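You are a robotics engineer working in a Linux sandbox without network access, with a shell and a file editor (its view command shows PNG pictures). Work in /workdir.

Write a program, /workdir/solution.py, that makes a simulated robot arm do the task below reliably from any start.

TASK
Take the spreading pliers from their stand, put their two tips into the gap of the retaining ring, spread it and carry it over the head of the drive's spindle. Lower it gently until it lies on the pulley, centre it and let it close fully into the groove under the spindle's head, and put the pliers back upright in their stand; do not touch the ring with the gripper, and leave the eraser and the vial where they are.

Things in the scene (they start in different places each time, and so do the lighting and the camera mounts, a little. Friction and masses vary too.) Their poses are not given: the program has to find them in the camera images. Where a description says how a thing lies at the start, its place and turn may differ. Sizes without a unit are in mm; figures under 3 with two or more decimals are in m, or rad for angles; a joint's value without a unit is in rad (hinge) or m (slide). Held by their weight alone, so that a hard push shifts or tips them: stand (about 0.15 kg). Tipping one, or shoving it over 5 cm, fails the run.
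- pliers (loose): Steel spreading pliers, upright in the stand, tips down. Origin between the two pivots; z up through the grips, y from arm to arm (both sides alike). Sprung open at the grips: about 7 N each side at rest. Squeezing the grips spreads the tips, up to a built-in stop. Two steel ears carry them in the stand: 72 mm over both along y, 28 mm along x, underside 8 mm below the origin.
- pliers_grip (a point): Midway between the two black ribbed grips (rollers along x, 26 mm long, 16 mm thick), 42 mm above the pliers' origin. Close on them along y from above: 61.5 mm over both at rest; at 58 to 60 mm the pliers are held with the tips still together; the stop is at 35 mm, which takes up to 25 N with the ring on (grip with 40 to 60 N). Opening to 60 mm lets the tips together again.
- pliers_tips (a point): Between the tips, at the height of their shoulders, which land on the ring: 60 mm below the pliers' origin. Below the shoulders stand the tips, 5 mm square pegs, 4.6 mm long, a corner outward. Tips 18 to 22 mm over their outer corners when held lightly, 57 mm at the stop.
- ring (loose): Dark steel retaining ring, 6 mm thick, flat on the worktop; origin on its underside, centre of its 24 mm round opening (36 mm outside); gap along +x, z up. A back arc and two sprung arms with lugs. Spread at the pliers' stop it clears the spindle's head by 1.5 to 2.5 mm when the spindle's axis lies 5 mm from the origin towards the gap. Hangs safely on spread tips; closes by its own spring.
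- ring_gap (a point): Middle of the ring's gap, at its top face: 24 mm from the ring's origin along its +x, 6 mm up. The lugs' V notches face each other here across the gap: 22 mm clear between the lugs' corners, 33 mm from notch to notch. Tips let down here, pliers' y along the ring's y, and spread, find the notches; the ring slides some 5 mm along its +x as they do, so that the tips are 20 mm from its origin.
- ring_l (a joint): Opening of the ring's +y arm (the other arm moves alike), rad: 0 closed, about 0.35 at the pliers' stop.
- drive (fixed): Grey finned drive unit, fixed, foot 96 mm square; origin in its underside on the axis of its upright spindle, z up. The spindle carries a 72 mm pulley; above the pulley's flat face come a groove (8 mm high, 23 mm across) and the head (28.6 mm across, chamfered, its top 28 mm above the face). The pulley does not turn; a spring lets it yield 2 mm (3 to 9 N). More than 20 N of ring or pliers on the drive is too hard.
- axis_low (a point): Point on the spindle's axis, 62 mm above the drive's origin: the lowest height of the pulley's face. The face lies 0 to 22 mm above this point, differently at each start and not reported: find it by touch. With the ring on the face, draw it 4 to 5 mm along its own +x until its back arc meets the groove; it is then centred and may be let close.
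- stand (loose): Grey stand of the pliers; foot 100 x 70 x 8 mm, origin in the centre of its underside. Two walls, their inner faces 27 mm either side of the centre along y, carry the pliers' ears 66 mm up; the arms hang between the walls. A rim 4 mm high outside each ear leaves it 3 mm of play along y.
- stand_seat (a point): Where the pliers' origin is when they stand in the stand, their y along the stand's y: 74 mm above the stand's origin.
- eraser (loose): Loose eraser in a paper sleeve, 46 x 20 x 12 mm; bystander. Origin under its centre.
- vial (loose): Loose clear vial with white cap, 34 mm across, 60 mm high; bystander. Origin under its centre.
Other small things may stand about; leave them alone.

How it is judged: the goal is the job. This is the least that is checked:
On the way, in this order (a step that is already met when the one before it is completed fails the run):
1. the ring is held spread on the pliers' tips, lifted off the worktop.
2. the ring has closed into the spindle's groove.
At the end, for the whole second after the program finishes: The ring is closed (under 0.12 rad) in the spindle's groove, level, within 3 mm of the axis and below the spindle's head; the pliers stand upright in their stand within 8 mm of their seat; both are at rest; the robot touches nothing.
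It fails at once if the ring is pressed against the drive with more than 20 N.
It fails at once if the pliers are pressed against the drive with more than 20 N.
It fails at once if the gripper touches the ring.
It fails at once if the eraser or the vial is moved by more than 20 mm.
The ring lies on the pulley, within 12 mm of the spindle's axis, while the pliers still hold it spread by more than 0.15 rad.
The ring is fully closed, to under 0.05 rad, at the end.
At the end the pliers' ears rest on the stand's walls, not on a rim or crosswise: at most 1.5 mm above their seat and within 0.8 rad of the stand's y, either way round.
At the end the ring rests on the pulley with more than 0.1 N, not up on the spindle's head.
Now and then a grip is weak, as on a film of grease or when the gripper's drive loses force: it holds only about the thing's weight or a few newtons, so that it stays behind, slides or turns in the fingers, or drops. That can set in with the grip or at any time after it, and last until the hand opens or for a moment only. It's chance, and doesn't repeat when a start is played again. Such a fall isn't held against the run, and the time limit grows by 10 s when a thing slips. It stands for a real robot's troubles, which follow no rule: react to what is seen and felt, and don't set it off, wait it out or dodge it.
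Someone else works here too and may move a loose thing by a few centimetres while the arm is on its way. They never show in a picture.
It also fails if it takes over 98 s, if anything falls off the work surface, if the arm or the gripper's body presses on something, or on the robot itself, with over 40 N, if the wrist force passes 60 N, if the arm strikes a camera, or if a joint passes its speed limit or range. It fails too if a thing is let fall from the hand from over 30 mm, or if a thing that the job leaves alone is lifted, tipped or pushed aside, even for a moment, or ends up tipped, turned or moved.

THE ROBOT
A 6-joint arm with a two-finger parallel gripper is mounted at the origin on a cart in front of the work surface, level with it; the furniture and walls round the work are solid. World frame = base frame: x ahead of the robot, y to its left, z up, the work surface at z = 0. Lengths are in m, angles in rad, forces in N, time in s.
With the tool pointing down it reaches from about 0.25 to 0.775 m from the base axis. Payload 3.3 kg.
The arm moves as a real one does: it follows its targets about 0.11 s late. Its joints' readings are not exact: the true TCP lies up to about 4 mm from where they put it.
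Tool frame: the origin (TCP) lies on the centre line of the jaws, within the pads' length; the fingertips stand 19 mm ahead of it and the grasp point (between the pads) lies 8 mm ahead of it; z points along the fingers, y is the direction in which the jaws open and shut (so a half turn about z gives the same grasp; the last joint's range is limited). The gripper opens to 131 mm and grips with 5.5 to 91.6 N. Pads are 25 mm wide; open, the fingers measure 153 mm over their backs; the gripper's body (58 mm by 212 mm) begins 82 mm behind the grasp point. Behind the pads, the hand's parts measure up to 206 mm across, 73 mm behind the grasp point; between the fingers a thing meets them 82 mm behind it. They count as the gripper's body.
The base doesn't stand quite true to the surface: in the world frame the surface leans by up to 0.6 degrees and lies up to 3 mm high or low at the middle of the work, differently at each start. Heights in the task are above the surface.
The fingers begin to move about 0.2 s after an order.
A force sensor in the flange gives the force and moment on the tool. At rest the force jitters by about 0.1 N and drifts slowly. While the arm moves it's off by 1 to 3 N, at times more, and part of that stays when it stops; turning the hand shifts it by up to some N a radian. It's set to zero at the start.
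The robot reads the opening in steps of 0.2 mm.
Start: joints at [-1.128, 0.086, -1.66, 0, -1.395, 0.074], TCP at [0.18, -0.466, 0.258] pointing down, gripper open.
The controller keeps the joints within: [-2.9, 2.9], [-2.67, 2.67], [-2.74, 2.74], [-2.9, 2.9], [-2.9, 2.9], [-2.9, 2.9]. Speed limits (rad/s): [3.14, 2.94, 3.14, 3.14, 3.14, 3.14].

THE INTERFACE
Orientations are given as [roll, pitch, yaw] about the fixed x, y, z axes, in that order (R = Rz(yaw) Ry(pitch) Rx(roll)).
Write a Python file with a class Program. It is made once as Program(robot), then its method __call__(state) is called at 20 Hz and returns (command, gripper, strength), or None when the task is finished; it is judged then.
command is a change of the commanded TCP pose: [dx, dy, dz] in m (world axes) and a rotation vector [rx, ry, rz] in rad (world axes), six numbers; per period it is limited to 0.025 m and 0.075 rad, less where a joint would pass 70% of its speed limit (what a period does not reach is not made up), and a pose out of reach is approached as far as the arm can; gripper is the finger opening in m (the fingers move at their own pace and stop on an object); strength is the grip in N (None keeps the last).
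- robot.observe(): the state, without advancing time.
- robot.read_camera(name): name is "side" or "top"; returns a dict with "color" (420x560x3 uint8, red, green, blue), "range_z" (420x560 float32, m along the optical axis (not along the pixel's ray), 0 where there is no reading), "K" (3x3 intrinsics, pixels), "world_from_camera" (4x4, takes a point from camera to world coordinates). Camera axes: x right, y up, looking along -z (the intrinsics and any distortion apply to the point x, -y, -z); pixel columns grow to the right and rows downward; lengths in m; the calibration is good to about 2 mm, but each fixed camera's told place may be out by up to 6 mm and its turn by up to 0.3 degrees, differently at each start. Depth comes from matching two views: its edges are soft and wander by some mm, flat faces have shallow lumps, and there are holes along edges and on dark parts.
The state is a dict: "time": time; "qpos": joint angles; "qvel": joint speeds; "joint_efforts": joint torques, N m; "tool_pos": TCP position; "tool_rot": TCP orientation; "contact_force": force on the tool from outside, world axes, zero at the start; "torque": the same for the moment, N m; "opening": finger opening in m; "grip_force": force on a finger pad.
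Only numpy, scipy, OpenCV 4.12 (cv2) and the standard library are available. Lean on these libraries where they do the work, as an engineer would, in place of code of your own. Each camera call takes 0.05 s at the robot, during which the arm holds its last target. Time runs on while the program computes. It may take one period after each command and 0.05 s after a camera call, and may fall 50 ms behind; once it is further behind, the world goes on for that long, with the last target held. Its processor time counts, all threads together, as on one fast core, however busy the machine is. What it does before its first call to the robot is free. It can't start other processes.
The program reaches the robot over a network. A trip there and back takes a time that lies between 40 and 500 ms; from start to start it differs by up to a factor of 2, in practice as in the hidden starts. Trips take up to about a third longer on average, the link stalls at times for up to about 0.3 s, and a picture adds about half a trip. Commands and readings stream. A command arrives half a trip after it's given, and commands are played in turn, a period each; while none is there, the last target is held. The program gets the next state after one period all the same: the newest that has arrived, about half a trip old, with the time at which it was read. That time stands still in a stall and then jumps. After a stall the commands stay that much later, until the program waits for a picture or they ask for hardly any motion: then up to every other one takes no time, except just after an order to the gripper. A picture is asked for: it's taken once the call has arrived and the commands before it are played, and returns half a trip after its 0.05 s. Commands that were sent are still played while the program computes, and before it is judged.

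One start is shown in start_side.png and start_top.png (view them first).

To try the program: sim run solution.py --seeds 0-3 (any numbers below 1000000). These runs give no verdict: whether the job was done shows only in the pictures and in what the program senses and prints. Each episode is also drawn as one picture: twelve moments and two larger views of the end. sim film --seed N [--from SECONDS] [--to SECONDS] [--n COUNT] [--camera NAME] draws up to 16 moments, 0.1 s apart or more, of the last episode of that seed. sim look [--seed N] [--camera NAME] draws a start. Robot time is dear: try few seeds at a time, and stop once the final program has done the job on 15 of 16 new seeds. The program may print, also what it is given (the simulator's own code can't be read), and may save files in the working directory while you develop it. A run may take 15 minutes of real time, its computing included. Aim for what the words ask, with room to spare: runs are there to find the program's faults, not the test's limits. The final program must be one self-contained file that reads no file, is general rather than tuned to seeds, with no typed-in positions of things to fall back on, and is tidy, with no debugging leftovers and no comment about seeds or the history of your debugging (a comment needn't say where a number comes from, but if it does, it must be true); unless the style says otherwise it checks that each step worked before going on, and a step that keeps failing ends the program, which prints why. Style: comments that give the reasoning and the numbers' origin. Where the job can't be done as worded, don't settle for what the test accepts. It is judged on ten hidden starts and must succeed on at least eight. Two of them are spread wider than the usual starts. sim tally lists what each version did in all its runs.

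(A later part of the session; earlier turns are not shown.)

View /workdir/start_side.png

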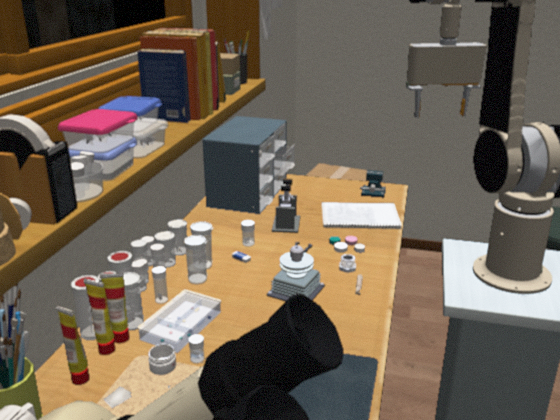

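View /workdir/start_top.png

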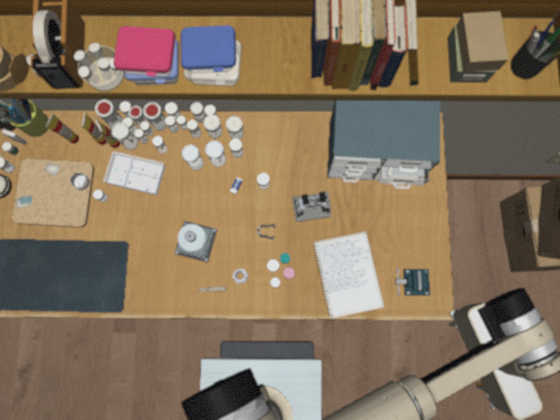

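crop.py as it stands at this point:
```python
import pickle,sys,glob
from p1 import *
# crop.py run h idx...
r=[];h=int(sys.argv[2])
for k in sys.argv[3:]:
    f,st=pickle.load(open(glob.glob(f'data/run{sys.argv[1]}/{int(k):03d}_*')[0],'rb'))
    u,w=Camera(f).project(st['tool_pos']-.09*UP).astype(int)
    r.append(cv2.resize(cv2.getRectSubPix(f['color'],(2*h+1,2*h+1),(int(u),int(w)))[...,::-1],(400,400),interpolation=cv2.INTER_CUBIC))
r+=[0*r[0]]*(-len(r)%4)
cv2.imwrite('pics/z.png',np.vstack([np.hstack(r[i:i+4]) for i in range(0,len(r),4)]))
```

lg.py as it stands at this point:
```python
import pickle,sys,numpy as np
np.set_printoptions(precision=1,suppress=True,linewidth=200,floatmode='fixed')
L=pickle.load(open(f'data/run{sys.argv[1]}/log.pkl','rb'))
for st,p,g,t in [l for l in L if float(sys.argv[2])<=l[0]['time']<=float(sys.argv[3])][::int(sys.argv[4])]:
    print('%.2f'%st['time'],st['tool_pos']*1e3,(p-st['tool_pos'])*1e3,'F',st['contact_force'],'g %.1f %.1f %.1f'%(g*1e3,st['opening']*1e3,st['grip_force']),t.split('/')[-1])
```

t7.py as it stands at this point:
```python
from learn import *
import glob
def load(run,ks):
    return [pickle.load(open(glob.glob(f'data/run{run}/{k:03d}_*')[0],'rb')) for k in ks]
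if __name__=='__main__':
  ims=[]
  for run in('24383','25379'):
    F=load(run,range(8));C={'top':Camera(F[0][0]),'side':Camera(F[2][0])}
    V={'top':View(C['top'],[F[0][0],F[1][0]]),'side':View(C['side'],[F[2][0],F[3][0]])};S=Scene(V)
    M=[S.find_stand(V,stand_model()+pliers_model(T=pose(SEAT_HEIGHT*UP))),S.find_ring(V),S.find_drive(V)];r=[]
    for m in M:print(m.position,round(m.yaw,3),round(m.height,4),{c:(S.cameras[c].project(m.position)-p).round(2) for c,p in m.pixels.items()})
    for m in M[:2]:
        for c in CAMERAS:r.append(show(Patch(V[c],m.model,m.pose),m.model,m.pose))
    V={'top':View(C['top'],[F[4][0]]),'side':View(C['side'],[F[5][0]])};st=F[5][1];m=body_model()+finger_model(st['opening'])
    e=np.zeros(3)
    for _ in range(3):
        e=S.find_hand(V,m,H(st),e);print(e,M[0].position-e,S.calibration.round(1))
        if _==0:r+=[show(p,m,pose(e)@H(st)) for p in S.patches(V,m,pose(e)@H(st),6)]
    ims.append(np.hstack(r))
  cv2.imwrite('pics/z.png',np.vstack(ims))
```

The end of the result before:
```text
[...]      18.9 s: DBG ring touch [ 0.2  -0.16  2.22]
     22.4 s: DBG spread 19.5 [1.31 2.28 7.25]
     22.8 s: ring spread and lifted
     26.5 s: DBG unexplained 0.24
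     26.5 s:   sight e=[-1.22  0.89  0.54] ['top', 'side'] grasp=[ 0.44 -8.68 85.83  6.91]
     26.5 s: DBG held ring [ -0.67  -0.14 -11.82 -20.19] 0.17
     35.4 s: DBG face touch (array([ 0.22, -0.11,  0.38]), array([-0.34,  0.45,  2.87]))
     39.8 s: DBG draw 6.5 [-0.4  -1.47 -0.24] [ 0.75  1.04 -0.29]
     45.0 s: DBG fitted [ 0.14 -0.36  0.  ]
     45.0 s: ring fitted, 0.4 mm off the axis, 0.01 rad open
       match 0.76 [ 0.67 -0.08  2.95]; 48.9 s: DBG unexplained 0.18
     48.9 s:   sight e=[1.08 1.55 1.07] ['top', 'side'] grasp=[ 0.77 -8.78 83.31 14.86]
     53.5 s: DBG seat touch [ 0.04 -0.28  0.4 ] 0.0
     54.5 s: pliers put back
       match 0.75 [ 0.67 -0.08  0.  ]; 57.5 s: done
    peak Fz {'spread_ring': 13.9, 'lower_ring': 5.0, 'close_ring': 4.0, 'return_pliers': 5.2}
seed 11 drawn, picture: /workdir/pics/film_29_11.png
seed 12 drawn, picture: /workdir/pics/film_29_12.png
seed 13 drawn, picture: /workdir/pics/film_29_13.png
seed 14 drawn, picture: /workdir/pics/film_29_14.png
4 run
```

```bash
cd /workdir; ls data/run24383 | tr '\n' ' '; python3 crop.py 24383 24 6 7 10 11 14 15 24 25; sim film --seed 11 --from 33 --to 43 --n 4 --camera top;  python3 lg.py 28159 24.2 32.3 5
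```

View /workdir/pics/z.png

```text
000_top.pkl 001_top.pkl 002_side.pkl 003_side.pkl 004_top.pkl 005_side.pkl 006_top.pkl 007_side.pkl 008_top.pkl 009_side.pkl 010_top.pkl 011_side.pkl 012_top.pkl 013_side.pkl 014_top.pkl 015_side.pkl 016_top.pkl 017_side.pkl 018_top.pkl 019_side.pkl 020_top.pkl 021_side.pkl 022_top.pkl 023_side.pkl 024_top.pkl 025_side.pkl log.pkl picture: /workdir/pics/part_1_11.png
24.23 [ 556.0 -135.5  117.6] [-0.1  0.2 -2.5] F [ 0.7  1.9 -0.1] g 59.0 59.3 7.4 touch
24.47 [ 556.2 -135.5  117.0] [-0.3  0.3  3.2] F [-0.7  2.4  6.5] g 59.0 59.3 7.9 float_at
24.71 [ 556.5 -135.6  116.6] [-0.6  0.3  5.0] F [-0.2  2.4  7.1] g 59.0 59.3 8.3 float_at
24.97 [ 555.9 -135.5  116.6] [-0.0  0.2  6.5] F [2.9 1.5 7.1] g 59.0 59.3 10.6 float_at
25.21 [ 554.0 -135.1  117.7] [ 1.9 -0.1  6.9] F [ 0.6  1.7 -1.9] g 59.0 59.3 7.1 float_at
25.47 [ 555.5 -135.4  123.0] [ 0.5  0.1 -4.2] F [ 1.3  1.7 -1.8] g 59.0 59.3 7.1 wait
25.71 [ 557.2 -135.7  124.1] [-1.3  0.4 -5.4] F [ 1.4  1.6 -1.6] g 59.0 59.3 7.1 wait
25.98 [ 556.5 -135.6  120.7] [-0.6  0.3 -2.0] F [ 1.0  2.1 -1.8] g 59.0 59.3 7.1 wait
26.22 [ 556.1 -135.5  119.5] [-0.2  0.2 -0.8] F [ 1.3  2.0 -1.6] g 59.0 59.3 7.1 wait
26.47 [ 556.0 -135.5  119.3] [-0.1  0.2 -0.5] F [ 1.1  2.0 -1.6] g 55.6 59.3 7.1 work_grips
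26.73 [ 556.0 -135.5  119.1] [ 0.1  0.5 -0.4] F [ 1.2  2.2 -1.6] g 52.0 57.7 7.4 move
26.89 [ 555.9 -135.5  119.0] [ 2.8  5.3 -0.3] F [ 1.0  2.0 -1.5] g 52.0 54.6 7.6 move
27.21 [ 557.3 -134.4  118.5] [ 6.2 12.7  0.2] F [ 2.5 -0.0  2.6] g 52.0 52.2 10.3 move
27.47 [ 561.8 -124.5  118.4] [4.4 7.6 0.3] F [1.8 0.7 0.2] g 52.0 52.2 8.5 move
27.73 [ 565.4 -117.3  118.2] [0.9 0.7 0.4] F [ 0.9  1.2 -1.2] g 52.0 52.2 7.9 wait
27.97 [ 566.1 -116.5  118.6] [ 0.2 -0.1  0.0] F [ 1.2  1.6 -1.7] g 52.0 52.2 8.0 wait
28.22 [ 566.1 -116.6  118.7] [ 0.2 -0.0 -0.5] F [ 1.1  1.5 -1.6] g 52.0 52.2 8.0 touch
28.47 [ 566.1 -116.6  118.7] [ 0.2  0.0 -1.7] F [ 0.9  1.6 -1.8] g 52.0 52.2 7.9 touch
28.72 [ 566.0 -116.7  118.3] [ 0.3  0.1 -2.6] F [ 1.5  1.4 -0.8] g 52.0 52.2 8.2 touch
28.97 [ 566.9 -116.8  117.4] [-0.6  0.2  2.3] F [-0.2  2.7  4.6] g 52.0 52.2 8.1 float_at
29.23 [ 566.6 -116.7  117.4] [-0.2  0.1  3.9] F [2.2 1.6 3.3] g 52.0 52.2 9.2 float_at
29.47 [ 565.6 -116.6  119.8] [ 0.7  0.0 -1.1] F [ 1.3  2.2 -2.0] g 52.0 52.2 7.7 wait
29.71 [ 565.9 -116.6  120.4] [ 0.4  0.0 -1.7] F [ 1.0  1.7 -1.9] g 52.0 52.2 7.7 wait
29.97 [ 566.9 -116.8  120.4] [-0.6  0.2 -1.7] F [ 1.3  2.1 -1.9] g 52.0 52.2 7.7 wait
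30.22 [ 567.2 -116.8  120.4] [-0.9  0.2 -1.7] F [ 1.4  1.8 -2.0] g 52.0 52.2 7.7 wait
30.46 [ 567.2 -116.8  120.3] [-0.9  0.2 -1.7] F [ 1.3  1.5 -1.8] g 52.0 52.2 7.7 wait
30.69 [ 566.8 -116.8  119.9] [-0.5  0.2 -1.3] F [ 1.5  1.6 -1.7] g 52.0 52.2 7.5 wait
30.96 [ 566.5 -116.7  119.2] [-0.2  0.1 -0.5] F [ 1.3  2.1 -1.7] g 51.2 52.2 7.9 spread_ring
31.22 [ 566.3 -116.7  118.9] [-0.0  0.1 -0.3] F [ 1.4  2.0 -1.3] g 46.4 52.2 7.8 spread_ring
31.47 [ 566.4 -116.7  118.9] [-0.0  0.1 -0.2] F [2.2 1.8 1.4] g 41.5 48.6 14.7 spread_ring
31.73 [ 566.3 -116.7  118.7] [ 0.0  0.1 -0.1] F [0.9 2.4 3.6] g 36.7 43.7 17.4 spread_ring
31.97 [ 566.2 -116.7  118.3] [0.2 0.1 0.3] F [2.0 2.3 5.2] g 31.9 39.1 19.0 spread_ring
32.21 [ 566.3 -116.7  118.3] [0.1 0.1 0.4] F [ 2.3  1.4 -0.9] g 28.0 34.4 19.2 wait
```

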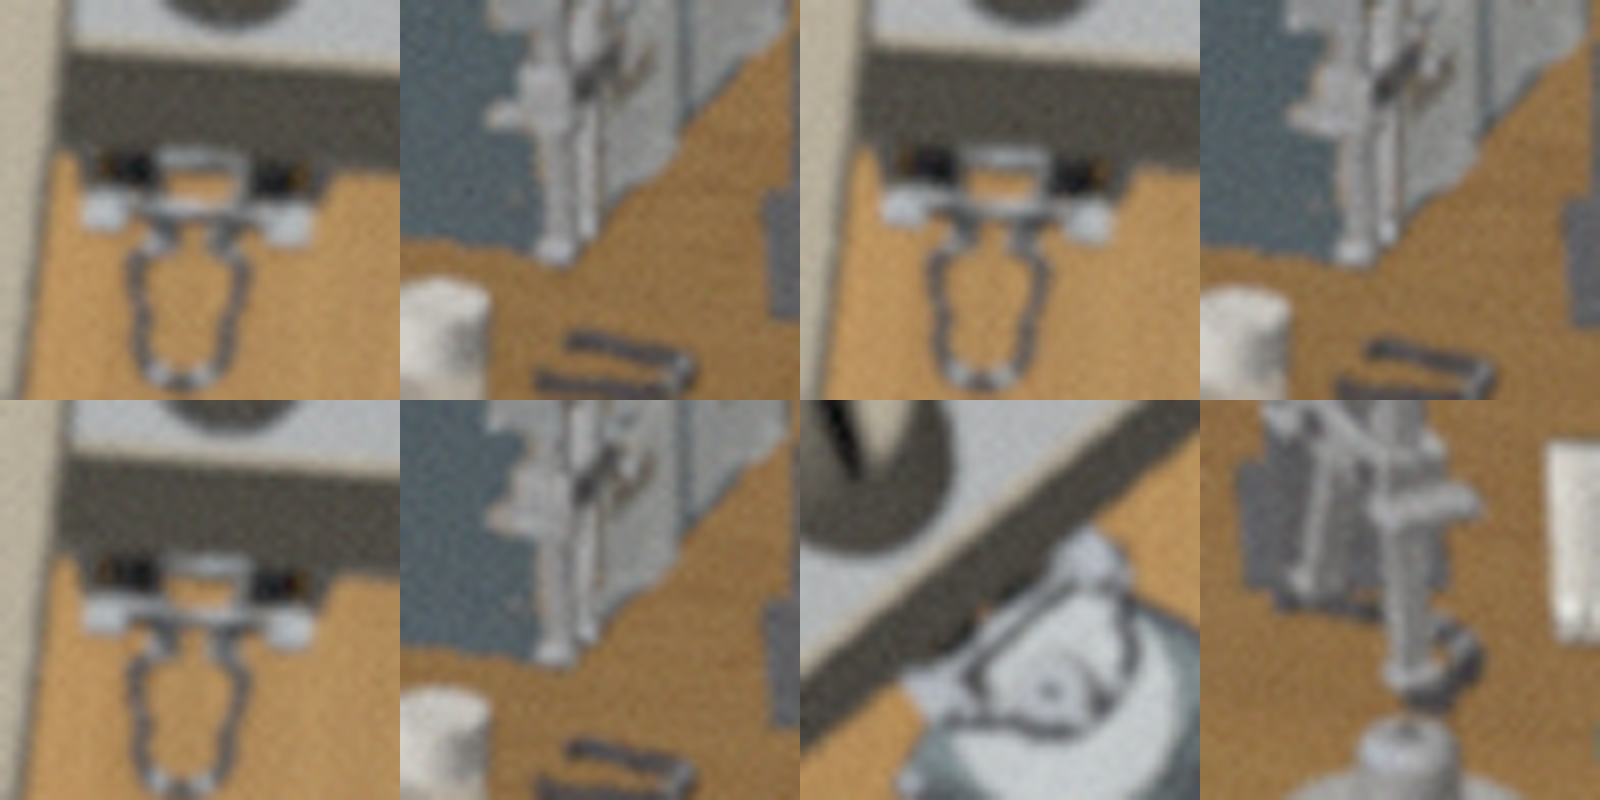

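```bash
cd /workdir; cat > t10.py <<'E'
from t7 import *
ims=[]
for run,ks in(('24383',(0,8,12,16,20)),('28159',(0,8)),('24401',(0,))):
    F=load(run,range(4));C={'top':Camera(F[0][0]),'side':Camera(F[2][0])}
    V={'top':View(C['top'],[F[0][0],F[1][0]]),'side':View(C['side'],[F[2][0],F[3][0]])};S=Scene(V)
    for k in ks:
        if k:F=load(run,(k,k+1));V={c:View(C[c],[f[0]]) for c,f in zip(CAMERAS,F)}
        r=S.find_ring(V);p=Patch(V['top'],r.model,r.pose,margin=3)
        print(run,r.position,r.yaw,np.sqrt(cost([p],r.model,r.pose)/p.used.sum()/3),fit([p],lambda x:(ring_model(x[3]),r.pose@pose((*x[:2],0),x[2])@np.diag([1+x[4],1+x[5],1,1])),(MM,MM,.02,.02,.03,.03)))
        y,x=np.mgrid[.04:-.04:400j,-.035:.045:400j];q=C['top'].project(apply(r.pose,np.dstack([x,y,0*x+.004]))).astype(np.float32)
        o=np.clip((cv2.remap(V['top'].color,q,None,cv2.INTER_CUBIC)-60)*1.7,0,255).astype(np.uint8)[...,::-1].copy()
        for part in r.model:cv2.polylines(o,[np.c_[(part.corners[:4,0]+.035)*5000,(.04-part.corners[:4,1])*5000].astype(np.int32)],True,(0,255,0))
        ims.append(o)
cv2.imwrite('pics/z.png',np.vstack([np.hstack(ims[:4]),np.hstack(ims[4:])]))
E
export OMP_NUM_THREADS=1 OPENBLAS_NUM_THREADS=1; python3 t10.py
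```

View /workdir/pics/z.png

```text
24383 [ 0.5989 -0.0889  0.0029] -0.07194129651768354 3.227381007440327 [-0.     -0.      0.0009  0.0034 -0.0066 -0.    ]
24383 [ 0.5989 -0.0887  0.0029] -0.07521702638750717 3.582608180589409 [0. 0. 0. 0. 0. 0.]
24383 [ 0.5989 -0.0888  0.003 ] -0.07284834405380677 3.4422545212823628 [ 0.     -0.      0.0011  0.0036 -0.0098 -0.0022]
24383 [ 0.6046 -0.0857  0.0029] 0.11789878412383334 3.8653824198824958 [-0.0001 -0.     -0.0026 -0.0054 -0.0076  0.0013]
24383 [ 0.6131 -0.0732  0.0029] 0.581791818070371 5.167634800333846 [ 0.      0.      0.0052 -0.0027 -0.0186  0.0077]
28159 [ 0.5926 -0.0795  0.0038] 4.310900927978748 3.383760158501137 [ 0.     -0.     -0.0017 -0.0114 -0.0245  0.012 ]
28159 [ 0.5751 -0.1063  0.0039] 4.304202620394262 3.4135792470088857 [ 0.     -0.0001 -0.001  -0.0179 -0.0118  0.0271]
24401 [ 0.5493 -0.0748  0.0041] 3.816597740561576 3.5741131738339815 [-0.0001  0.0001 -0.0009 -0.011  -0.0198  0.0137]
```

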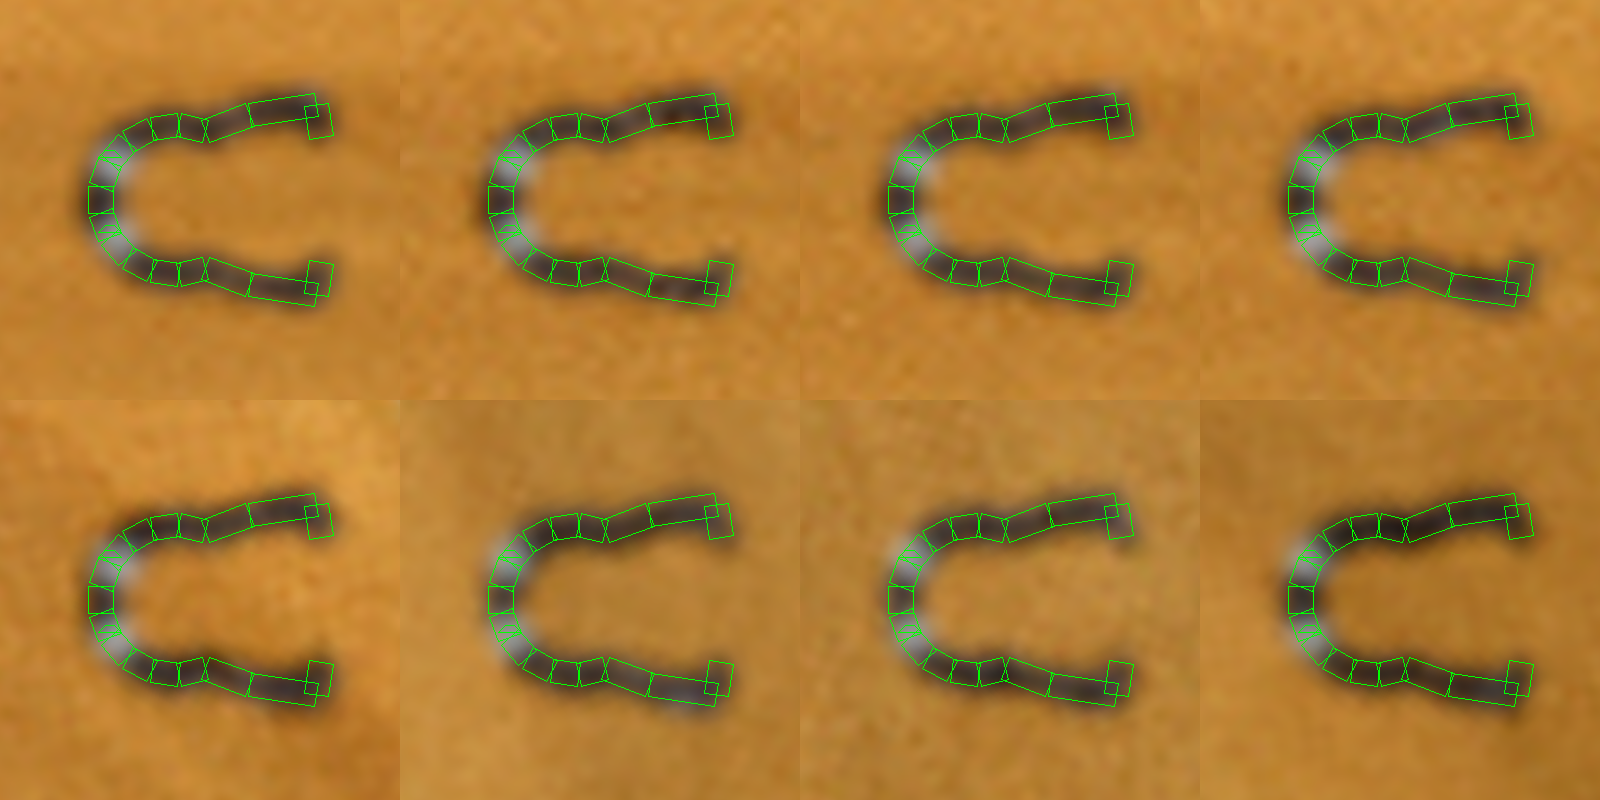

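```bash
cd /workdir; cat > replay.py <<'E'
import pickle,glob,sys,numpy as np,cv2
np.set_printoptions(precision=2,suppress=True,linewidth=200)
G={};exec(open('p1.py').read()+open('p2.py').read(),G);globals().update({k:v for k,v in G.items() if k[:2]!='__'})
class Fake:
    def __init__(s,run):s.f=sorted(glob.glob(f'data/run{run}/0*'));s.log=pickle.load(open(f'data/run{run}/log.pkl','rb'));s.st=s.log[0][0]
    def observe(s):return s.st
    def read_camera(s,c):
        f,s.st=pickle.load(open(s.f.pop(0),'rb'));return f
def overlay(v,items,centre,h=45,k=8):
    c=v.camera.project(centre);M=np.array([[k,0,k*(h-c[0])],[0,k,k*(1.3*h-c[1])]])
    im=np.clip(cv2.warpAffine(v.color,M,(2*h*k,int(2.6*h*k)),flags=cv2.INTER_CUBIC)*1.2,0,255).astype(np.uint8)[...,::-1].copy()
    for m,T in items:
        for p in m:cv2.polylines(im,[cv2.convexHull((v.camera.project(apply(T,p.corners))*k+M[:,2]).astype(np.int32))],True,(0,255,0))
    return im
if __name__=='__main__':
  ims=[]
  class P(Program):
    def sight(s):
        v=yield from super().sight();S=s.scene
        print(s.hand_error*1e3,S.calibration)
        for m in S.marks:print('  ',type(m).__name__,m.position*1e3,{c:S.cameras[c].project(m.position)-p for c,p in m.pixels.items()})
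        ims.append(np.vstack([overlay(v[c],[(s.hand_model(),s.hand),(s.stand.model,s.stand.pose),(s.ring.model,s.ring.pose)],s.hand[:3,3]+.02*UP,60,6) for c in CAMERAS]))
        if len(ims)==2:cv2.imwrite('pics/z.png',np.hstack(ims));sys.exit()
        return v
  r=Fake(sys.argv[1]);p=P(r)
  for l in r.log:r.st=l[0];p(l[0])
E
export OMP_NUM_THREADS=1 OPENBLAS_NUM_THREADS=1; python3 replay.py 24401;python3 replay.py 28159; python3 replay.py 24383
```

View /workdir/pics/z.png

```text
[-0.78  1.81  1.78] [ 0.75  0.39 -1.03 -0.44 -0.47  0.95  0.21  0.05 -0.38 -0.18 -1.11 -0.65  1.01 -0.37 -0.06]
   Thing [548.46 -79.48   2.94] {'top': array([-0.03,  0.03]), 'side': array([-0.12, -0.46])}
   Thing [639.9  -77.32  75.21] {'top': array([ 0.02, -0.03]), 'side': array([0.17, 0.38])}
   Thing [499.46 213.34  69.04] {'top': array([0.01, 0.05]), 'side': array([-0.25,  0.02])}
   Mark [638.76 -72.46 303.62] {'top': array([ 0.01, -0.04]), 'side': array([0.26, 0.16])}
  7.0 s: DBG grasp [ 0. -8. 60.  0.]
 10.1 s: pliers taken
 14.5 s: DBG unexplained 0.17
[-0.03  0.84  1.46] [ 0.85  0.38 -1.13 -0.45 -0.5   0.95  0.24  0.01 -0.52 -0.21 -1.12 -0.66  0.98 -0.37 -0.29]
   Thing [548.46 -80.     2.46] {'top': array([-0.03,  0.03]), 'side': array([-0.12, -0.48])}
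   Thing [639.9  -77.84  74.72] {'top': array([ 0.02, -0.03]), 'side': array([0.17, 0.37])}
   Thing [499.46 212.83  68.57] {'top': array([0.01, 0.05]), 'side': array([-0.24,  0.01])}
   Mark [638.77 -72.96 303.17] {'top': array([ 0.  , -0.04]), 'side': array([0.25, 0.14])}
   Mark [ 536.33 -102.51  296.51] {'top': array([0.01, 0.  ]), 'side': array([-0.  ,  0.05])}
[0.27 2.06 2.03] [ 0.6  -0.77 -1.3  -1.6  -0.73  0.37 -0.16  0.09 -0.85  0.04  0.26 -1.26 -0.65  0.37  0.19]
   Thing [590.44 -84.47   2.5 ] {'top': array([-0.02,  0.04]), 'side': array([-0.19, -0.4 ])}
   Thing [ 566.86 -237.28   73.82] {'top': array([0.02, 0.  ]), 'side': array([-0.04,  0.26])}
   Thing [451.15 267.01  65.71] {'top': array([-0.,  0.])}
   Mark [ 568.9  -231.36  302.68] {'top': array([ 0.01, -0.03]), 'side': array([0.22, 0.14])}
  5.6 s: DBG grasp [ 0. -8.  0.  0.]
  9.1 s: pliers taken
 13.0 s: DBG unexplained 0.49
[-0.24  1.06  1.67] [ 0.72 -0.63 -1.42 -1.7  -0.78  0.18 -0.04 -0.01 -1.    0.05  0.34 -1.37 -0.68  0.4  -0.07]
   Thing [590.61 -85.17   1.94] {'top': array([-0.02,  0.05]), 'side': array([-0.23, -0.43])}
   Thing [ 566.97 -237.97   73.25] {'top': array([0.02, 0.01]), 'side': array([-0.07,  0.24])}
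   Thing [451.55 266.4   65.24] {'top': array([-0.,  0.])}
   Mark [ 569.05 -232.03  302.2 ] {'top': array([ 0.01, -0.02]), 'side': array([0.14, 0.1 ])}
   Mark [ 580.82 -107.71  295.81] {'top': array([ 0.  , -0.02]), 'side': array([0.15, 0.1 ])}
[-0.05  2.57  4.89] [ 0.29  0.81 -0.02  1.05  0.42  0.12  1.09 -0.15 -1.27 -0.46 -1.54  0.18  0.13 -0.38 -1.35]
   Thing [598.76 -93.93   0.34] {'top': array([-0.02,  0.01]), 'side': array([-0.05, -0.29])}
   Thing [ 549.64 -206.84   71.78] {'top': array([-0.01, -0.05]), 'side': array([0.3 , 0.04])}
   Thing [453.46 124.91  62.85] {'top': array([0., 0.])}
   Mark [ 549.61 -200.26  305.02] {'top': array([0.02, 0.02]), 'side': array([-0.17,  0.16])}
  5.4 s: DBG grasp [ 0. -8.  0.  0.]
  8.7 s: pliers taken
 11.2 s: DBG unexplained 0.27
[0.22 1.44 1.76] [ 0.47  0.78 -0.14  1.    0.36  0.05  1.12 -0.21 -1.43 -0.46 -1.6   0.23  0.07 -0.36 -1.62]
   Thing [598.54 -94.93  -0.27] {'top': array([-0.02,  0.01]), 'side': array([-0.05, -0.32])}
   Thing [ 549.41 -207.83   71.19] {'top': array([-0.01, -0.05]), 'side': array([0.3 , 0.03])}
   Thing [453.29 123.95  62.33] {'top': array([-0., -0.])}
   Mark [ 549.4 -201.2  304.5] {'top': array([0.02, 0.02]), 'side': array([-0.16,  0.14])}
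   Mark [623.16 -96.9  291.31] {'top': array([0.01, 0.  ]), 'side': array([-0.01,  0.06])}
```

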